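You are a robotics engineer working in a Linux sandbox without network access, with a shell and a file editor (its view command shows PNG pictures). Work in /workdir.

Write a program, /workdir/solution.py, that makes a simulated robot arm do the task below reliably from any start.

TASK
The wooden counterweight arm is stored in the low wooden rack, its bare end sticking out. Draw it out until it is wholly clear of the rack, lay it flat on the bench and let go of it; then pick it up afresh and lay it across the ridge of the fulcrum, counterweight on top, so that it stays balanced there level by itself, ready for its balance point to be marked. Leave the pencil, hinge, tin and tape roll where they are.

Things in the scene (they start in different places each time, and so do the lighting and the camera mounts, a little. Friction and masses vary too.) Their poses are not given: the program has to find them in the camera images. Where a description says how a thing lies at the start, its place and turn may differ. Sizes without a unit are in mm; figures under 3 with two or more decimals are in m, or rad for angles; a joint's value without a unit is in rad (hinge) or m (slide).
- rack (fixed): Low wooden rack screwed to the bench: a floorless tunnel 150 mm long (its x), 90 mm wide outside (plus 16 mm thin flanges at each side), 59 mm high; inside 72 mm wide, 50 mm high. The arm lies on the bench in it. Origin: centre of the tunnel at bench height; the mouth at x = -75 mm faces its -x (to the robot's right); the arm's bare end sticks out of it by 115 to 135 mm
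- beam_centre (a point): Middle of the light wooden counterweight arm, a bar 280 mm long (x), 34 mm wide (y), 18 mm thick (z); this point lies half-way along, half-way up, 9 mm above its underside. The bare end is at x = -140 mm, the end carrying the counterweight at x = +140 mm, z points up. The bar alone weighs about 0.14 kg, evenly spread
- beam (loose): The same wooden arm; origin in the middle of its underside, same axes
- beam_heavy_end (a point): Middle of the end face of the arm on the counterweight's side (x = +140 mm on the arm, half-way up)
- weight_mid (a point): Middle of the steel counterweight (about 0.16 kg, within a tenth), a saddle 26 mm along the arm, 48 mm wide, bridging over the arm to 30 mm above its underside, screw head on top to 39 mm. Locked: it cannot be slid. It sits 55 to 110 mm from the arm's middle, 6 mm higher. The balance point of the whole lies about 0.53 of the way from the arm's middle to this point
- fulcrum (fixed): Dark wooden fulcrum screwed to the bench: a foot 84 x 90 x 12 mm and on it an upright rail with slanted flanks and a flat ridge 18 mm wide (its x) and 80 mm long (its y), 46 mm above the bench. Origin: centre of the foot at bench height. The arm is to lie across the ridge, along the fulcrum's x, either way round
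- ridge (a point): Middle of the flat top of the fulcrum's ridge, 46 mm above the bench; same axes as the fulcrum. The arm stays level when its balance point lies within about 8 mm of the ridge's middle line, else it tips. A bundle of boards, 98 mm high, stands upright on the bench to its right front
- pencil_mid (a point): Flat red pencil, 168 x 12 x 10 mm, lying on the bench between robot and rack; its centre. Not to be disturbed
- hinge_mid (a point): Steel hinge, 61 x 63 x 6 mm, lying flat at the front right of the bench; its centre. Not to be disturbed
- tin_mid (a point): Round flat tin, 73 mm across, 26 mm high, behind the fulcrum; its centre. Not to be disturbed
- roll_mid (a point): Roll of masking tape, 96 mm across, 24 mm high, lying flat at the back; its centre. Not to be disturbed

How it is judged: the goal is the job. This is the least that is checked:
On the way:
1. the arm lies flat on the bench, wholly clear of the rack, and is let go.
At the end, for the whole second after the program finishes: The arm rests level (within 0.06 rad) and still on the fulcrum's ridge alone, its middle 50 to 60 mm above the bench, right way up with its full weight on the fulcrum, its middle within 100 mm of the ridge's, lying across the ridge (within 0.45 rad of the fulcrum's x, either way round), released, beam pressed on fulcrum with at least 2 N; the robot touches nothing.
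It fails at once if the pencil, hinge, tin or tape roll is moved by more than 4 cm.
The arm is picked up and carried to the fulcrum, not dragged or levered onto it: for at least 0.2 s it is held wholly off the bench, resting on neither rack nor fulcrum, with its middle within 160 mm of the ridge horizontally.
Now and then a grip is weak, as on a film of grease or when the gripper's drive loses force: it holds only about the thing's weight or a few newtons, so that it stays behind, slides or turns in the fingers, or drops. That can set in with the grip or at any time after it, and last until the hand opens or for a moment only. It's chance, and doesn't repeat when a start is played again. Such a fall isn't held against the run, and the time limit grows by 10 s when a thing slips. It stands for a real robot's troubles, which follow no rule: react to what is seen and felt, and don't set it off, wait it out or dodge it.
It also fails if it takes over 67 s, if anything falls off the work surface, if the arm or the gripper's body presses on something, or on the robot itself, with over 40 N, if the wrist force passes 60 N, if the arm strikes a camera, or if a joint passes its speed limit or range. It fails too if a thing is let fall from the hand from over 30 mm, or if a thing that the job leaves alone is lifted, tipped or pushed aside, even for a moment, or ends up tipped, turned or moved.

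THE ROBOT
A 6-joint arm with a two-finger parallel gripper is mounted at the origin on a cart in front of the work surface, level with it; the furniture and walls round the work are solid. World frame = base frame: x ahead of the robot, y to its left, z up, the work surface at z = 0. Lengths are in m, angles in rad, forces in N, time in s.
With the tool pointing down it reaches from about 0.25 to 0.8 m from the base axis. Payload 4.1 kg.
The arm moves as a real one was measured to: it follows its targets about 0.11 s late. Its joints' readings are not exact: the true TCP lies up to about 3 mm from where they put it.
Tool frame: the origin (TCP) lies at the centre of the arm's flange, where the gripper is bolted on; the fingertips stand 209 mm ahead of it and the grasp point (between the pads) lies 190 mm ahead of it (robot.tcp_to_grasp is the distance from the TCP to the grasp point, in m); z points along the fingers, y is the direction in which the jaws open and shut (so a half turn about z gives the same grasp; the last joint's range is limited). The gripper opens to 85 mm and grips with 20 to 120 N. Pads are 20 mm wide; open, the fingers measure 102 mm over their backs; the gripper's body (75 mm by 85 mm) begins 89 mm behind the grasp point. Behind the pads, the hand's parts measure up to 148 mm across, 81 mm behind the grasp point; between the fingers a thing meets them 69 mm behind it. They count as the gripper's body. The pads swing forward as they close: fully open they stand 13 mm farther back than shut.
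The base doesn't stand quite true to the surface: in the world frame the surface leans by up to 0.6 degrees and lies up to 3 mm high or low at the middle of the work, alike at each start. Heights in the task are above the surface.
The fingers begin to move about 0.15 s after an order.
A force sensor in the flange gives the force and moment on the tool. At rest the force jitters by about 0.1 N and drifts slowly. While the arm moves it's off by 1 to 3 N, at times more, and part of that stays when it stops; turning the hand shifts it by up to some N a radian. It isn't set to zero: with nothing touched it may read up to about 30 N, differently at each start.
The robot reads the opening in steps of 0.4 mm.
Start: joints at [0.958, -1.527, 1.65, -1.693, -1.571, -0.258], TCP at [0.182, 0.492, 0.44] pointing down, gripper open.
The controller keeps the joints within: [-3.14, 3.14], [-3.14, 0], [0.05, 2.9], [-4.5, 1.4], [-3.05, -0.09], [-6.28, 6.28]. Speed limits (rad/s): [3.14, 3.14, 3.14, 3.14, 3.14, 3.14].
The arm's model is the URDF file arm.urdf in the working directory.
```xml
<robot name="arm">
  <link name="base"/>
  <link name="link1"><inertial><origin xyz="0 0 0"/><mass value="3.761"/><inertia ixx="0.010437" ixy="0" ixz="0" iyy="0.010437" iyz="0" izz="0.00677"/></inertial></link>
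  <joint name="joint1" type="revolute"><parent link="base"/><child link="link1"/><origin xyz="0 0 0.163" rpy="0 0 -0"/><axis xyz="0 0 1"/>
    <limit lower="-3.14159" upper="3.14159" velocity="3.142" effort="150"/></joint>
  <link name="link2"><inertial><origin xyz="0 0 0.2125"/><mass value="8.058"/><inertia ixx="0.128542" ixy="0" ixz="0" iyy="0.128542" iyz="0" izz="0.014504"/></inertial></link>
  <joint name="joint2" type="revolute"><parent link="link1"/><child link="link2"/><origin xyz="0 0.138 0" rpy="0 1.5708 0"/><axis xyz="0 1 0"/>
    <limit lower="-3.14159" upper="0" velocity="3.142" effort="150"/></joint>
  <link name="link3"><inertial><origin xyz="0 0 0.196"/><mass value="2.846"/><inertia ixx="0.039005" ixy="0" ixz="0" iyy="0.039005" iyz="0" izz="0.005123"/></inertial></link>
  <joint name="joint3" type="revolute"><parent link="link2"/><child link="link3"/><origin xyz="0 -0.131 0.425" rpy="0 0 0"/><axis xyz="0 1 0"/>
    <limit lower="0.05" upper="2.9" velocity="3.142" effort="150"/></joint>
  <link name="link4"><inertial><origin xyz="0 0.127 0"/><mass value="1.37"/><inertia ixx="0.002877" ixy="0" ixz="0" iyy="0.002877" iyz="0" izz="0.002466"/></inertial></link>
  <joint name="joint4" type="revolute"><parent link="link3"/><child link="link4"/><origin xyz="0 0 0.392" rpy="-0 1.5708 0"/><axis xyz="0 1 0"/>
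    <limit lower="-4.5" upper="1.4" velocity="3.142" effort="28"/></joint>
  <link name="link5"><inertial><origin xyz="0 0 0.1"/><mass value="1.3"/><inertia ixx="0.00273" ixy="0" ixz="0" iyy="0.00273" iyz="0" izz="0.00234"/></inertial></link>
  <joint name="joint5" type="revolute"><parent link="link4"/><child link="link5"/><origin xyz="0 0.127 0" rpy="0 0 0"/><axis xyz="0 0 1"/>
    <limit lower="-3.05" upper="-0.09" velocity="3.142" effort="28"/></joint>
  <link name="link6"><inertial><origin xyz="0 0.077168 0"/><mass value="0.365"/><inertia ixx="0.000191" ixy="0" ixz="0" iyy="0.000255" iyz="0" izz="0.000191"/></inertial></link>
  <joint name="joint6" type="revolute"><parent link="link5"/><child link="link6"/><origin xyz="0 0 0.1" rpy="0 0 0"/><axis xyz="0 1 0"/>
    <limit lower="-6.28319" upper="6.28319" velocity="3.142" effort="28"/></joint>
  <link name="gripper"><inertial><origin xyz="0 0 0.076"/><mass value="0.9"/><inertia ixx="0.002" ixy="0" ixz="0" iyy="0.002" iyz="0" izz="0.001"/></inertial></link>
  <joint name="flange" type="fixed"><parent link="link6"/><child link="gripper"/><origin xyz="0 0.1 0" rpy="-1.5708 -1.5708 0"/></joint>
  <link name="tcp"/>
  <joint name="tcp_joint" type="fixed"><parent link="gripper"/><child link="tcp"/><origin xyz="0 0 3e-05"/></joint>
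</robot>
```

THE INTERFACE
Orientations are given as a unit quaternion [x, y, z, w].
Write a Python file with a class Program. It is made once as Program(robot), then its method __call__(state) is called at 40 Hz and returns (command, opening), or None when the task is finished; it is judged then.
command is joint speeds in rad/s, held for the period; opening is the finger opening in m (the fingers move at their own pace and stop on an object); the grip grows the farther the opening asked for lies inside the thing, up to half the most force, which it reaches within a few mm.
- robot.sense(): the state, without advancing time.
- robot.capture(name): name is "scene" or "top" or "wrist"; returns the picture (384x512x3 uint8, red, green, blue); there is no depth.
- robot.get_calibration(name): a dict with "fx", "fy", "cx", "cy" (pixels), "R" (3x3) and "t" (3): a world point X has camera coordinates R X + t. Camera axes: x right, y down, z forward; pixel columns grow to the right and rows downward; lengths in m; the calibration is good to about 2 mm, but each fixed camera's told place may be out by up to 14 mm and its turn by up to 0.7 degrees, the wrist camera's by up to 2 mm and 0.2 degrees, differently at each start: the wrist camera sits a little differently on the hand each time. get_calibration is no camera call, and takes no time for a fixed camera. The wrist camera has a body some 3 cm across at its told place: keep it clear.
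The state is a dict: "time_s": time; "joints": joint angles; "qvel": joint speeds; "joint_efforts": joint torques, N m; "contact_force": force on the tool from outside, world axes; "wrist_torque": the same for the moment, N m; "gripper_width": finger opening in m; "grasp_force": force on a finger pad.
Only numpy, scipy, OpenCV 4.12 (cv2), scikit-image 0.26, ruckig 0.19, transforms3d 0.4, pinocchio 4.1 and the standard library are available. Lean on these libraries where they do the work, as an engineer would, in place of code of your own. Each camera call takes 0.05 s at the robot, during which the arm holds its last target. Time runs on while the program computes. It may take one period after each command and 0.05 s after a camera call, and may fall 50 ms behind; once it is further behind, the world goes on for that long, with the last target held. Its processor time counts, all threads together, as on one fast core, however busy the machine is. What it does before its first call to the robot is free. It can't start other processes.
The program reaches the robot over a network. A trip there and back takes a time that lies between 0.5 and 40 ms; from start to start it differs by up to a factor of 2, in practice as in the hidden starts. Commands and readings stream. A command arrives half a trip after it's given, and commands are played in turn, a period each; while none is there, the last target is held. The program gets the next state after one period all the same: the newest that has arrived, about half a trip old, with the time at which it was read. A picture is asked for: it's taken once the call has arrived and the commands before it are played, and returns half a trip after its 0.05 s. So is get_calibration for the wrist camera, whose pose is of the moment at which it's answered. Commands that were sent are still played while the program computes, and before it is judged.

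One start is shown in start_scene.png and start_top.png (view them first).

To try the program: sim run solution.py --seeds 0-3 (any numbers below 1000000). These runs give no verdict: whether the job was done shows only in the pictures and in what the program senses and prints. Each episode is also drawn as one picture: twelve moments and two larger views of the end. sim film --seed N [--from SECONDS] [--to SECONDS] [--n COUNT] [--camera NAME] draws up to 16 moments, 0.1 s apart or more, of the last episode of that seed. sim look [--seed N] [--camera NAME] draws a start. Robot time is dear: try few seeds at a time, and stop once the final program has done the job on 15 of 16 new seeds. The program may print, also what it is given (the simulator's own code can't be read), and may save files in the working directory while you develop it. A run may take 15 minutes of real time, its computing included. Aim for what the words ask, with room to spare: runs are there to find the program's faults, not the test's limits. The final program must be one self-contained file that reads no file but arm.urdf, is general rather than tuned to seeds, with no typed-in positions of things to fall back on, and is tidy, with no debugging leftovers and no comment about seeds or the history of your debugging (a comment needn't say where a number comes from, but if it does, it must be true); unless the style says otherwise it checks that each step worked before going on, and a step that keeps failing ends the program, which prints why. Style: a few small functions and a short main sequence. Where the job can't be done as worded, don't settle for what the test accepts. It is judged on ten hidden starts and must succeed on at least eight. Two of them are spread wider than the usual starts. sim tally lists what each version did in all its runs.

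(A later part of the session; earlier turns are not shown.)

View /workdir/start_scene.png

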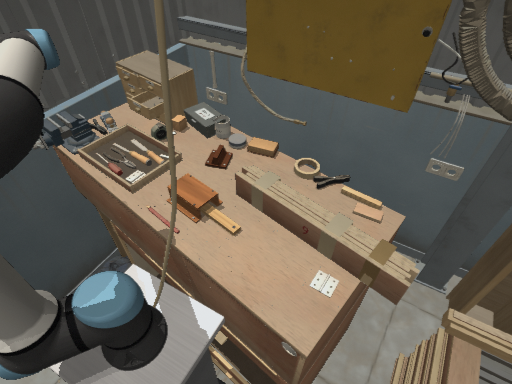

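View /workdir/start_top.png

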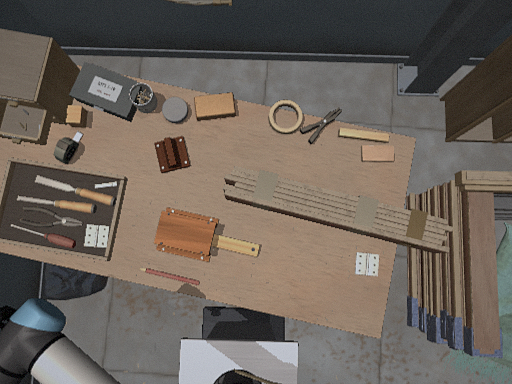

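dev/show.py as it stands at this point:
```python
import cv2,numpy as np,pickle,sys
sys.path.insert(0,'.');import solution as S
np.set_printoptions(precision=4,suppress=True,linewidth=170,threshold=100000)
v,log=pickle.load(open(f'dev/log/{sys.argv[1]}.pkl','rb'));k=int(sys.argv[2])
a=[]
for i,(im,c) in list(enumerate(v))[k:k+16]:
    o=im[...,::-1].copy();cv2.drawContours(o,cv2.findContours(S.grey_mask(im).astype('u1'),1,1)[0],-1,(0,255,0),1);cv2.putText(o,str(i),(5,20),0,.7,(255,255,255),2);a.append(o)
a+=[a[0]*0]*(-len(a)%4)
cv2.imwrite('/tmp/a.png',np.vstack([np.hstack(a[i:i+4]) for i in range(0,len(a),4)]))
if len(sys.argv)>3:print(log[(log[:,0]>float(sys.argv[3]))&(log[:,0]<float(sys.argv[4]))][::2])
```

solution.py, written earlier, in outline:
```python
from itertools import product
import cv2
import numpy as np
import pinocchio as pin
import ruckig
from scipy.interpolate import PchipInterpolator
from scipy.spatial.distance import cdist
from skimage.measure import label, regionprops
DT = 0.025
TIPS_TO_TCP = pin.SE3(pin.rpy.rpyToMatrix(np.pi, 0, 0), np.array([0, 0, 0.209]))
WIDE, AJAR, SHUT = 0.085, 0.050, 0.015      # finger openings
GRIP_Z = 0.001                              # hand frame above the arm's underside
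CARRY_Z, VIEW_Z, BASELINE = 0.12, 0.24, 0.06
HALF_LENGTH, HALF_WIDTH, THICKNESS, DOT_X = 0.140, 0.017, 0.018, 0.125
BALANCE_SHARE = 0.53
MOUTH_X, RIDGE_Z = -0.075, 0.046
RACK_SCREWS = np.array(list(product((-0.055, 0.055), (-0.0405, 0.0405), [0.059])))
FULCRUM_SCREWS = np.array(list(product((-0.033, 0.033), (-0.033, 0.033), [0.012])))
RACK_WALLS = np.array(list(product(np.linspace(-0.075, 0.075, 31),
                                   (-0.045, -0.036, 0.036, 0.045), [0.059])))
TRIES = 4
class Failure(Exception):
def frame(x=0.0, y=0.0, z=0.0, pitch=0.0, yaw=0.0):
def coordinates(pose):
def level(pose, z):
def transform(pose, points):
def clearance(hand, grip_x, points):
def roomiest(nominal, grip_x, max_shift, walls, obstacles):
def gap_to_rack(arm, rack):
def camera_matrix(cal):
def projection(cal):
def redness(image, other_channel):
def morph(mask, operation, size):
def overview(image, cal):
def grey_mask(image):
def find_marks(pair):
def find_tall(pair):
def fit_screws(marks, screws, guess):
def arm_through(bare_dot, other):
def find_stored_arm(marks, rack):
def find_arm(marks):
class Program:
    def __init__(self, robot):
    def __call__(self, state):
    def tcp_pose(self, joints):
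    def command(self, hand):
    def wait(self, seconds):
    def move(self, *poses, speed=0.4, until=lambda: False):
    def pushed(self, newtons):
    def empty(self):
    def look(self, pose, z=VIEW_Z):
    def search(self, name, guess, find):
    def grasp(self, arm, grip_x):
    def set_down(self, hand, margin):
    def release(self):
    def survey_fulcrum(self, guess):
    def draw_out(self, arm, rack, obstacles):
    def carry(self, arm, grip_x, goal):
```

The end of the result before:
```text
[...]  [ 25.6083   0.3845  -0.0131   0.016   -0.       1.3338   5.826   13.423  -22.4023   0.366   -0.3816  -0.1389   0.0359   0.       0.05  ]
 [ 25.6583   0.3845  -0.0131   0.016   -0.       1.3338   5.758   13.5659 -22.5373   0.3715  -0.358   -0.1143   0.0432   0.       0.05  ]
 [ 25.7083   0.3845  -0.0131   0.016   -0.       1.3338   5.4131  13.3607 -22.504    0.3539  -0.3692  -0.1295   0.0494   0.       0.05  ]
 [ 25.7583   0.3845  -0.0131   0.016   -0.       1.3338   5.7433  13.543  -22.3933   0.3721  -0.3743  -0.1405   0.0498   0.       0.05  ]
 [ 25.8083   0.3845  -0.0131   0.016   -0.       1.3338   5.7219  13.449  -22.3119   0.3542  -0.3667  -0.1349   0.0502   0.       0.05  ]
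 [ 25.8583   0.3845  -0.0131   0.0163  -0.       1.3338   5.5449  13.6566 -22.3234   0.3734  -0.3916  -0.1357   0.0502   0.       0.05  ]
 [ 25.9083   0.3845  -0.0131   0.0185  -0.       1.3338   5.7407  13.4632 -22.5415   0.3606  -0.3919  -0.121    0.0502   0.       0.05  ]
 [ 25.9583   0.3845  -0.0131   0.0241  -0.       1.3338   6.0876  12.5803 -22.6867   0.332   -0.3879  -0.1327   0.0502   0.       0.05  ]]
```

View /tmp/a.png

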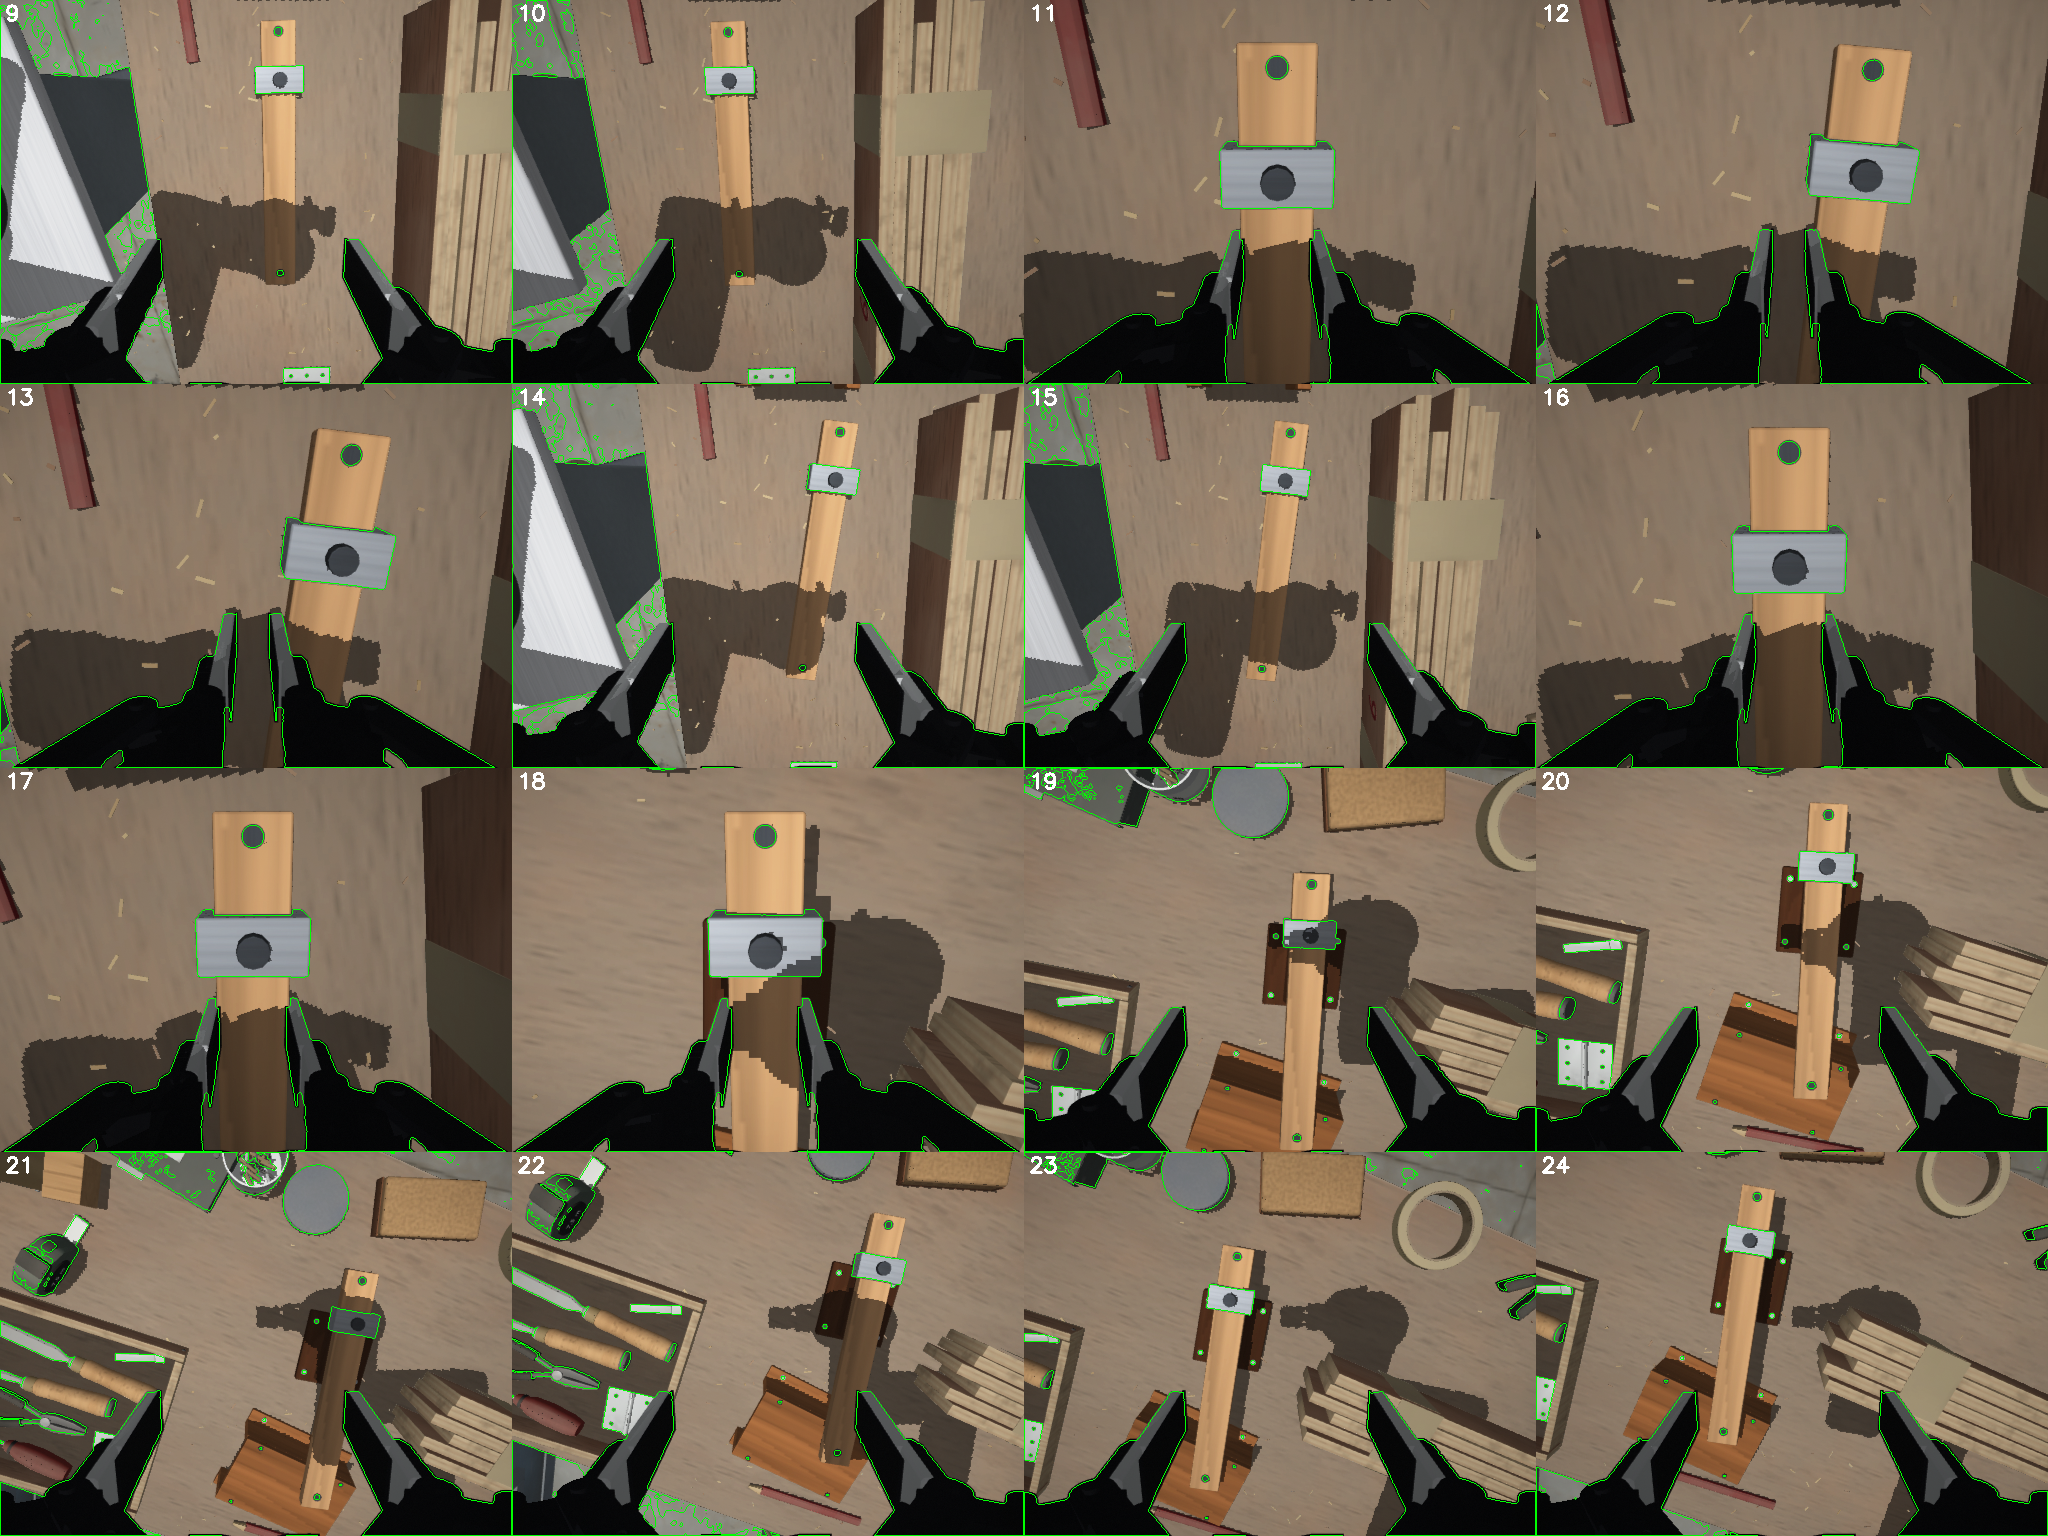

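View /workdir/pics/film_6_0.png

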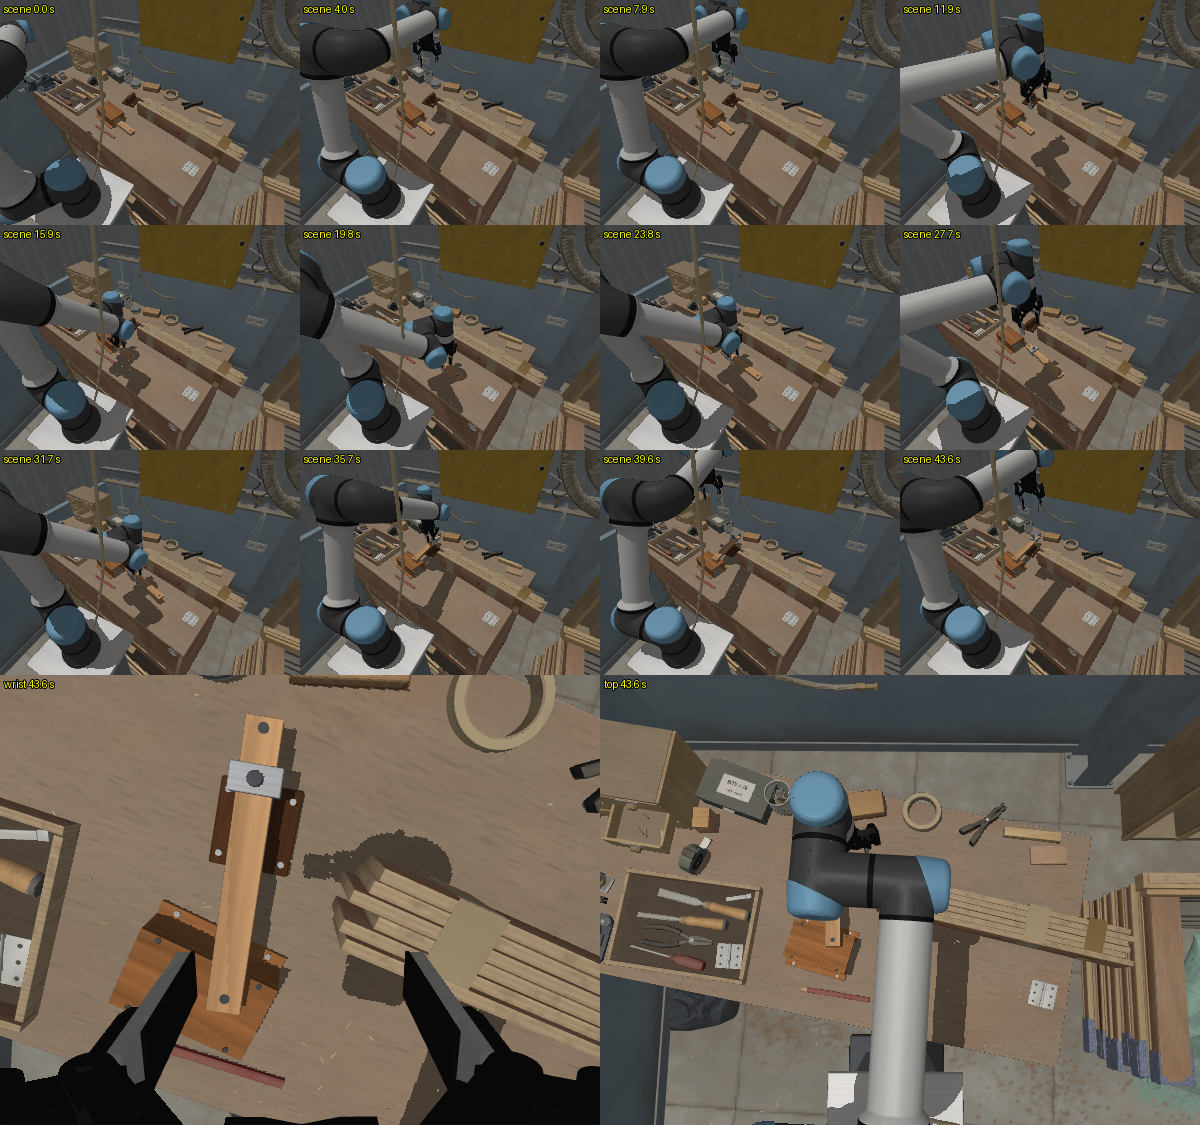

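```bash
cd /workdir; cat > dev/t.py <<'E'
import numpy as np,pickle,sys
sys.path.insert(0,'.');import solution as S
np.set_printoptions(precision=4,suppress=True,linewidth=170,threshold=100000)
v,log=pickle.load(open(f'dev/log/62f15.pkl','rb'))
for i,(im,c) in enumerate(v):
    if c: print(i,-c['R'].T@c['t'],np.arctan2(c['R'][0,0],-c['R'][0,1]))
print(log[(log[:,0]>31.8)&(log[:,0]<36)][::4])
for i in(1,5,7,9,14):print(i,S.find_marks(v[i:i+2]))
v,log=pickle.load(open(f'dev/log/062ce.pkl','rb'))
for i in(1,3,5,7,9):print(i,S.find_marks(v[i:i+2]))
print(log[(log[:,0]>11.5)&(log[:,0]<16.5)][::4])
E
python3 dev/t.py; python3 dev/show.py 062ce 0
```

View /tmp/a.png

```text
0 [ 0.3552 -0.0102  1.3689] -0.0030671051710800404
1 [0.5962 0.1691 0.43  ] 1.571313309609863
2 [0.6562 0.1691 0.43  ] 1.5713722283068507
3 [0.644  0.1293 0.43  ] -1.5640004114559356
4 [0.584  0.1289 0.43  ] -1.5641393238014547
5 [0.4277 0.2118 0.43  ] 1.337610168588755
6 [0.4861 0.1978 0.43  ] 1.3374797762136887
7 [0.3646 0.0143 0.43  ] 1.3074876194465979
8 [ 0.4225 -0.0014  0.43  ] 1.307586343520964
9 [0.3672 0.0239 0.43  ] 1.3076009745397597
10 [0.4251 0.0083 0.43  ] 1.3075845310973464
14 [0.3673 0.038  0.43  ] 1.3343167859981462
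15 [0.4256 0.024  0.43  ] 1.3343458363589529
19 [0.7283 0.189  0.43  ] 0.08670653538055838
20 [0.6684 0.1872 0.4301] 0.09070865158684742
21 [0.7244 0.2778 0.49  ] 0.20442346177229426
22 [0.6642 0.2768 0.4901] 0.21940632972836593
23 [0.73   0.1182 0.49  ] 0.20868763063073228
24 [0.67   0.1161 0.4901] 0.2087511204362159
[[ 31.8167   0.4176  -0.0215   0.0862  -0.       1.2153   8.2871  14.1045 -25.9105   0.3428  -0.4104  -0.1471   0.0297  59.8509   0.015 ]
 [ 31.9167   0.4176  -0.0215   0.1101  -0.       1.2153   5.7892  13.6766 -25.0139   0.3564  -0.3979  -0.1482   0.0297  59.8808   0.015 ]
 [ 32.0167   0.4176  -0.0215   0.1194  -0.       1.2153   6.8556  13.7801 -21.8807   0.3484  -0.4076  -0.1318   0.0297  59.8955   0.015 ]
 [ 32.1167   0.4176  -0.0214   0.12    -0.       1.2151   6.5358  13.0413 -23.9963   0.3352  -0.3983  -0.1389   0.0297  59.8899   0.015 ]
 [ 32.2167   0.4192  -0.0201   0.12    -0.       1.1935   6.244   13.0179 -25.0678   0.3126  -0.3255  -0.1009   0.0297  59.8829   0.015 ]
 [ 32.3167   0.4255  -0.0148   0.12    -0.       1.1094   6.1902  11.847  -26.0732   0.2388  -0.2556  -0.1058   0.0297  59.8688   0.015 ]
 [ 32.4167   0.4367  -0.0053   0.12    -0.       0.9601   6.0274  11.634  -23.843    0.1848  -0.2674  -0.1164   0.0297  59.8661   0.015 ]
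 [ 32.5167   0.4501   0.006    0.12    -0.       0.7814   7.6184  11.9131 -24.4946   0.2092  -0.3327  -0.1202   0.0297  59.861    0.015 ]
 [ 32.6167   0.4636   0.0174   0.12    -0.       0.6018   9.5398  11.2388 -23.6732   0.2039  -0.3984  -0.1206   0.0297  59.8618   0.015 ]
 [ 32.7167   0.4771   0.0288   0.12    -0.       0.4223  11.8426  10.9812 -23.3637   0.2109  -0.4174  -0.1276   0.0297  59.8596   0.015 ]
 [ 32.8167   0.4905   0.0401   0.12    -0.       0.2427  11.5206   8.8598 -23.4902   0.1496  -0.3933  -0.1089   0.0297  59.8575   0.015 ]
 [ 32.9167   0.504    0.0515   0.12    -0.       0.0632  12.6912   8.3418 -24.8533   0.114   -0.3923  -0.1165   0.0297  59.8563   0.015 ]
 [ 33.0167   0.5175   0.0629   0.12     0.      -0.1164  11.9129   6.3601 -25.5546   0.0456  -0.3564  -0.0839   0.0297  59.8554   0.015 ]
 [ 33.1167   0.5309   0.0742   0.12     0.      -0.2959  13.7946   7.0386 -24.6509   0.0333  -0.3631  -0.1161   0.0297  59.8654   0.015 ]
 [ 33.2167   0.5444   0.0856   0.12     0.      -0.4754  14.5747   6.3839 -25.0204   0.0024  -0.3332  -0.091    0.0297  59.8686   0.015 ]
 [ 33.3167   0.5578   0.097    0.12     0.      -0.655   13.8064   5.9474 -24.4269   0.0332  -0.3669  -0.1024   0.0297  59.8743   0.015 ]
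 [ 33.4167   0.5713   0.1083   0.12     0.      -0.8345  12.1594   5.6224 -24.5565   0.0345  -0.3441  -0.0954   0.0297  59.876    0.015 ]
 [ 33.5167   0.5848   0.1197   0.12     0.      -1.0141  11.9567   6.1272 -24.3264   0.0346  -0.3757  -0.0831   0.0297  59.8775   0.015 ]
 [ 33.6167   0.5982   0.1311   0.12     0.      -1.1936  13.5499   7.8368 -25.6093   0.0529  -0.348   -0.1105   0.0297  59.879    0.015 ]
 [ 33.7167   0.611    0.1419   0.12     0.      -1.3642  12.4517   7.1251 -25.2245   0.0375  -0.3593  -0.0852   0.0297  59.8798   0.015 ]
 [ 33.8167   0.6198   0.1493   0.12     0.      -1.4812  15.4294   6.9617 -23.712    0.1437  -0.4769  -0.0971   0.0297  59.88     0.015 ]
 [ 33.9167   0.6235   0.1524   0.12     0.      -1.5311  13.3975   7.1897 -23.6938   0.1764  -0.4714  -0.1043   0.0297  59.8805   0.015 ]
 [ 34.0167   0.6239   0.1527   0.12     0.      -1.5357  12.6933   7.3817 -23.9321   0.1159  -0.4404  -0.1073   0.0297  59.8811   0.015 ]
 [ 34.1167   0.6239   0.1527   0.1152   0.      -1.5357  12.7673   7.0671 -23.6818   0.0672  -0.37    -0.1032   0.0297  59.8864   0.015 ]
 [ 34.2167   0.6239   0.1527   0.0977   0.      -1.5357  11.9981   6.457  -23.295    0.0288  -0.3639  -0.1035   0.0297  59.899    0.015 ]
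 [ 34.3167   0.6239   0.1527   0.0774   0.      -1.5357  13.1912   6.6193 -25.9339   0.058   -0.3751  -0.1125   0.0297  59.8908   0.015 ]
 [ 34.4167   0.6239   0.1527   0.0677   0.      -1.5357  12.1133   6.1547 -25.3531   0.0455  -0.3941  -0.1065   0.0297  59.8639   0.015 ]
 [ 34.5667   0.6239   0.1527   0.067    0.      -1.5357  12.3512   7.1604 -24.2488   0.0672  -0.3625  -0.118    0.0297  59.8595   0.015 ]
 [ 34.6667   0.6239   0.1527   0.0626   0.      -1.5357  13.2344   8.0124 -22.4775   0.0863  -0.3783  -0.0919   0.0297  59.8683   0.015 ]
 [ 34.7667   0.6239   0.1527   0.054    0.      -1.5357  13.6039   7.2429 -22.734    0.0573  -0.2781  -0.1065   0.0297  59.9928   0.015 ]
 [ 34.8667   0.6239   0.1527   0.052    0.      -1.5357  14.8343   8.1953 -20.033    0.1067  -0.1128  -0.1345   0.0297  60.3221   0.015 ]
 [ 34.9667   0.6239   0.1527   0.052    0.      -1.5357  14.7108   7.3609 -19.9188   0.1948   0.026   -0.1489   0.0297  60.3319   0.015 ]
 [ 35.0667   0.6239   0.1527   0.052    0.      -1.5357  13.8884   7.6306 -19.2452   0.1624   0.2258  -0.1256   0.0297  60.358    0.015 ]
 [ 35.1667   0.6239   0.1527   0.0519   0.      -1.5357  13.6192   7.7534 -19.4687   0.1381   0.2594  -0.1412   0.0297  60.3617   0.015 ]
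 [ 35.2667   0.6239   0.1527   0.0515   0.      -1.5357  13.6622   7.2769 -18.8405   0.1498   0.3111  -0.1245   0.0297  60.3719   0.015 ]
 [ 35.3667   0.6239   0.1527   0.0511   0.      -1.5357  14.1656   7.0209 -18.871    0.0424   0.198   -0.0911   0.0297  60.3695   0.015 ]
 [ 35.4667   0.6239   0.1527   0.0507   0.      -1.5357  13.5034   6.7342 -18.458    0.1563   0.1394  -0.1232   0.0297  60.3858   0.015 ]
 [ 35.5667   0.6239   0.1527   0.0507   0.      -1.5357  11.1506   6.6166 -13.5327   0.0839   0.9156  -0.1747   0.0297  60.7785   0.015 ]
 [ 35.6667   0.6239   0.1527   0.0511   0.      -1.5357  13.423    6.8208 -18.1153   0.1367   0.3055  -0.1554   0.0297  60.5085   0.05  ]
 [ 35.7667   0.6239   0.1527   0.0511   0.      -1.5357  13.8114   6.8422 -19.0554   0.1659   0.1123  -0.14     0.0297  60.4155   0.05  ]
 [ 35.8667   0.6239   0.1527   0.0511   0.      -1.5357  12.738    6.9181 -21.4032   0.0374  -0.3648  -0.1098   0.0394   0.       0.05  ]
 [ 35.9667   0.6239   0.1527   0.0511   0.      -1.5357  12.7297   6.7032 -21.38     0.0297  -0.3887  -0.1111   0.0498   0.       0.05  ]]
1 [[ 0.4925  0.2199  0.0612  0.0049]
 [ 0.5052  0.2166  0.0086  0.0063]
 [ 0.582   0.1827  0.0133  0.0067]
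 [ 0.6479  0.1831  0.0125  0.0068]
 [ 0.6485  0.1169  0.0109  0.0067]
 [ 0.5824  0.1167  0.0135  0.0067]
 [ 0.4771  0.1107  0.0092  0.0058]
 [ 0.4639  0.1138  0.0607  0.0043]
 [ 0.3911  0.0057  0.0198  0.0079]
 [ 0.7148 -0.1918 -0.0038  0.015 ]]
5 [[0.4142 0.2435 0.0601 0.0048]
 [0.4924 0.2224 0.058  0.0047]
 [0.6487 0.1854 0.0098 0.0068]
 [0.5824 0.185  0.0105 0.0067]
 [0.6499 0.1189 0.0076 0.0069]
 [0.583  0.1189 0.0091 0.0068]
 [0.386  0.1376 0.0607 0.0042]
 [0.4636 0.1161 0.0589 0.0039]
 [0.3907 0.0078 0.0172 0.0072]]
7 [[ 0.3886  0.01    0.0186  0.0085]
 [ 0.3405 -0.3383 -0.0019  0.0468]]
9 [[ 0.4044  0.0695  0.0172  0.0086]
 [ 0.394   0.0257  0.026   0.0405]
 [ 0.3445 -0.1784  0.0162  0.0076]
 [ 0.3415 -0.3351 -0.0039  0.0394]]
14 [[ 0.4472  0.0583  0.0171  0.0085]
 [ 0.4318  0.0158  0.0188  0.0413]
 [ 0.3584 -0.1809  0.0161  0.0073]
 [ 0.343  -0.328  -0.0041  0.0232]]
1 [[0.4647 0.2474 0.0621 0.0047]
 [0.682  0.238  0.0104 0.0066]
 [0.5444 0.2359 0.0609 0.0041]
 [0.5796 0.2343 0.1567 0.0034]
 [0.5572 0.2342 0.0071 0.0057]
 [0.6181 0.2213 0.0129 0.0063]
 [0.6985 0.1741 0.0129 0.0065]
 [0.6346 0.1574 0.0119 0.0064]
 [0.4484 0.1384 0.0602 0.0044]
 [0.5421 0.1256 0.0084 0.006 ]
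 [0.5287 0.1272 0.06   0.0043]
 [0.6453 0.0453 0.2061 0.0079]]
3 [[ 0.6826  0.2407  0.0087  0.0069]
 [ 0.5439  0.2385  0.059   0.004 ]
 [ 0.6177  0.224   0.011   0.0069]
 [ 0.4635  0.2502  0.0587  0.0041]
 [ 0.4486  0.2548 -0.0303  0.0054]
 [ 0.699   0.1767  0.0094  0.0068]
 [ 0.6348  0.1598  0.0097  0.0067]
 [ 0.5284  0.1294  0.0575  0.0036]
 [ 0.4478  0.1407  0.0577  0.0041]
 [ 0.4687  0.0023  0.0155  0.0075]
 [ 0.4542  0.0486  0.2065  0.0079]]
5 [[ 0.3103 -0.4535 -0.1502  0.0336]]
7 [[ 0.4654  0.0051  0.0177  0.0077]
 [ 0.3484 -0.3594 -0.0003  0.0647]
 [ 0.4287 -0.2535  0.2645  0.0081]]
9 [[ 0.4564  0.0774  0.0189  0.0083]
 [ 0.4474  0.0339  0.0233  0.0405]
 [ 0.4055 -0.1723  0.0162  0.0078]
 [ 0.4418 -0.1623  0.207   0.0079]]
[[ 11.525    0.4786   0.0881   0.0031  -0.       1.4127   3.1825 -12.1512  -5.558   -0.1454   0.0265  -0.1339   0.0502   0.       0.05  ]
 [ 11.625    0.4786   0.0881   0.001   -0.       1.4127   2.6063 -12.0903  -5.9748  -0.135    0.0055  -0.138    0.0502   0.       0.05  ]
 [ 11.725    0.4786   0.0881   0.001   -0.       1.4127   2.6152 -12.0792  -5.6553  -0.1463   0.029   -0.1188   0.0502   0.       0.015 ]
 [ 11.825    0.4786   0.0881   0.001   -0.       1.4127   2.6213 -11.9282  -5.9101  -0.1375   0.0293  -0.1116   0.0475   0.       0.015 ]
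 [ 11.925    0.4786   0.0881   0.001   -0.       1.4127  -2.5615 -11.4441  16.767   -0.003    1.5462  -0.3086   0.0328  15.5731   0.015 ]
 [ 12.025    0.4786   0.0881   0.001   -0.       1.4127   1.581  -11.9795   5.9209  -0.1209   0.6013  -0.1619   0.0301  60.0279   0.015 ]
 [ 12.125    0.4786   0.0881   0.001   -0.       1.4127   3.4092 -11.874    1.8246  -0.1255  -0.0403  -0.2764   0.0301  60.0205   0.015 ]
 [ 12.225    0.4786   0.0881   0.001   -0.       1.4127   3.3766 -11.7847   2.0731  -0.0894  -0.0886  -0.2917   0.0301  60.0991   0.015 ]
 [ 12.325    0.4786   0.0881   0.0019  -0.       1.4127   4.2317 -11.6599  -1.9998  -0.1148  -0.2974  -0.2458   0.0313  41.2131   0.015 ]
 [ 12.425    0.4786   0.0881   0.004   -0.       1.4127   2.6817 -11.615   -6.1365  -0.0984  -0.0384  -0.163    0.0313  40.6555   0.015 ]
 [ 12.525    0.4786   0.0881   0.004   -0.       1.4127   2.7397 -11.0693  -5.9748  -0.065    0.0113  -0.151    0.0313  40.3454   0.015 ]
 [ 12.625    0.4786   0.0881   0.004   -0.       1.4127   2.9202 -10.8107  -6.2649  -0.0808  -0.0557  -0.1528   0.0313  40.2921   0.015 ]
 [ 12.725    0.4784   0.0836   0.004   -0.       1.4146   2.3613 -10.4468  -6.2001   0.0764   0.0038  -0.1188   0.0313  40.2869   0.015 ]
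 [ 12.825    0.4782   0.0739   0.004   -0.       1.4212   3.1889 -10.3042  -6.5895   0.064    0.0218  -0.1502   0.0313  40.2836   0.015 ]
 [ 12.925    0.4781   0.0641   0.004   -0.       1.4302   3.5768 -10.6483  -6.171   -0.045    0.0353  -0.1155   0.0313  40.2815   0.015 ]
 [ 13.025    0.4787   0.0535   0.004   -0.       1.4474   1.9639 -10.2144  -6.3351  -0.0208   0.0455  -0.1411   0.0313  40.2823   0.015 ]
 [ 13.125    0.4792   0.0448   0.004   -0.       1.4591   3.3565 -10.5232  -6.4092  -0.1223   0.0185  -0.1357   0.0313  40.281    0.015 ]
 [ 13.225    0.4767   0.0399   0.004   -0.       1.4414   4.3135 -11.0155  -6.9958  -0.1474  -0.037   -0.1148   0.0313  40.2837   0.015 ]
 [ 13.325    0.4706   0.0364   0.004   -0.       1.3985   4.4172 -10.4381  -7.6172  -0.1154  -0.0267  -0.1094   0.0313  40.2739   0.015 ]
 [ 13.425    0.4633   0.0331   0.004   -0.       1.3493   3.8187 -11.4228  -7.802   -0.0791   0.0181  -0.1118   0.0313  40.2639   0.015 ]
 [ 13.525    0.4573   0.0285   0.004   -0.       1.3124   3.2133 -11.4181  -8.4174  -0.0489   0.0885  -0.1284   0.0313  40.2466   0.015 ]
 [ 13.625    0.4537   0.021    0.004   -0.       1.2927   2.8755 -11.0126  -7.4686   0.0171   0.1069  -0.1176   0.0313  40.231    0.015 ]
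 [ 13.725    0.4507   0.0111   0.004   -0.       1.2799   2.2585 -10.9165  -8.2187  -0.0164   0.0681  -0.1204   0.0313  40.2148   0.015 ]
 [ 13.825    0.4475   0.0017   0.004   -0.       1.2792   3.3776 -11.0466  -8.5133  -0.0641   0.0384  -0.1449   0.0313  40.2095   0.015 ]
 [ 13.925    0.4441  -0.0078   0.004   -0.       1.2792   2.4712 -11.2054  -7.6168  -0.0859   0.0348  -0.1355   0.0313  40.1975   0.015 ]
 [ 14.025    0.4406  -0.0172   0.004   -0.       1.2792   2.1542 -11.8273  -7.7786  -0.0745   0.0193  -0.1239   0.0313  40.189    0.015 ]
 [ 14.125    0.4371  -0.0266   0.004   -0.       1.2792   2.423  -11.1718  -7.1048  -0.0502   0.0348  -0.1377   0.0313  40.1835   0.015 ]
 [ 14.225    0.4352  -0.0366   0.004   -0.       1.2792   2.0832 -11.2638  -5.6948  -0.0251   0.064   -0.1441   0.0313  40.1822   0.015 ]
 [ 14.325    0.434   -0.0468   0.004   -0.       1.2792   1.899  -11.1183  -6.6317  -0.0505   0.0533  -0.1352   0.0313  40.1807   0.015 ]
 [ 14.425    0.4322  -0.0542   0.004   -0.       1.2922   3.18   -11.6584  -7.8831  -0.1286   0.0141  -0.1516   0.0313  41.1359   0.015 ]
 [ 14.525    0.4299  -0.0599   0.004   -0.       1.3431   2.2911 -10.9675  -7.3983  -0.111   -0.0492  -0.1997   0.0313  41.1224   0.015 ]
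 [ 14.625    0.4276  -0.0656   0.004   -0.       1.3909   3.1675 -10.4857  -6.7689  -0.088   -0.0177  -0.1438   0.0313  41.1288   0.015 ]
 [ 14.725    0.4259  -0.0731   0.004   -0.       1.3981   2.8079 -11.0353  -6.9184  -0.0049   0.0026  -0.1327   0.0313  41.1244   0.015 ]
 [ 14.825    0.4245  -0.0825   0.004   -0.       1.3858   3.3161 -10.5886  -6.6467  -0.0186   0.0364  -0.1065   0.0313  41.1257   0.015 ]
 [ 14.925    0.4239  -0.0887   0.004   -0.       1.3698   2.1593 -11.8893  -6.7977  -0.1311   0.0851  -0.1031   0.0313  41.1271   0.015 ]
 [ 15.025    0.4238  -0.0888   0.004   -0.       1.3692   2.8668 -12.9396  -7.1952  -0.1866   0.0599  -0.1299   0.0313  41.1299   0.015 ]
 [ 15.125    0.4238  -0.0888   0.004   -0.       1.3692   2.2836 -12.0315  -6.5463  -0.0699   0.073   -0.1213   0.0313  41.1323   0.015 ]
 [ 15.225    0.4238  -0.0888   0.004   -0.       1.3692   2.474  -11.6936  -6.9351  -0.0615   0.0491  -0.1114   0.0313  41.1338   0.015 ]
 [ 15.325    0.4238  -0.0888   0.0038  -0.       1.3692   2.639  -11.768   -7.036   -0.0376   0.0539  -0.1228   0.0313  41.1305   0.015 ]
 [ 15.425    0.4238  -0.0888   0.0034  -0.       1.3692   2.7834 -12.0698  -6.5286  -0.0865   0.0704  -0.1076   0.0313  41.1264   0.015 ]
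 [ 15.525    0.4238  -0.0888   0.003   -0.       1.3692   2.4716 -12.0757  -6.9311  -0.1596   0.0656  -0.1107   0.0313  41.1056   0.015 ]
 [ 15.625    0.4238  -0.0888   0.0026  -0.       1.3692   2.3208 -12.419   -7.3396  -0.2087   0.0689  -0.1024   0.0313  41.1063   0.015 ]
 [ 15.725    0.4238  -0.0888   0.0022  -0.       1.3692   2.2202 -12.3408  -7.0724  -0.2038   0.0598  -0.1385   0.0313  41.1051   0.015 ]
 [ 15.825    0.4238  -0.0888   0.0018  -0.       1.3692   2.0392 -11.6001  -7.3619  -0.221    0.0811  -0.1255   0.0313  41.1044   0.015 ]
 [ 15.925    0.4238  -0.0888   0.0015  -0.       1.3692   0.1689 -10.5942  -1.2528   0.0488   0.5287  -0.1171   0.0313  41.6385   0.015 ]
 [ 16.025    0.4238  -0.0888   0.0018  -0.       1.3692   1.477  -11.8902  -5.2619  -0.1984   0.0813  -0.0972   0.0313  41.3131   0.05  ]
 [ 16.125    0.4238  -0.0888   0.0018  -0.       1.3692   1.7705 -12.0189  -6.5231  -0.1969  -0.0155  -0.137    0.0313  41.1983   0.05  ]
 [ 16.225    0.4238  -0.0888   0.0018  -0.       1.3692   1.4696 -11.6716  -5.0191  -0.1428   0.0209  -0.1453   0.0409   0.       0.05  ]
 [ 16.325    0.4238  -0.0888   0.0018  -0.       1.3692   1.9189 -11.6694  -5.1591  -0.1456   0.0261  -0.1163   0.0498   0.       0.05  ]
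 [ 16.425    0.4238  -0.0888   0.0018  -0.       1.3692   1.8458 -11.8571  -5.4303  -0.1286   0.0385  -0.1101   0.0502   0.       0.05  ]]
```

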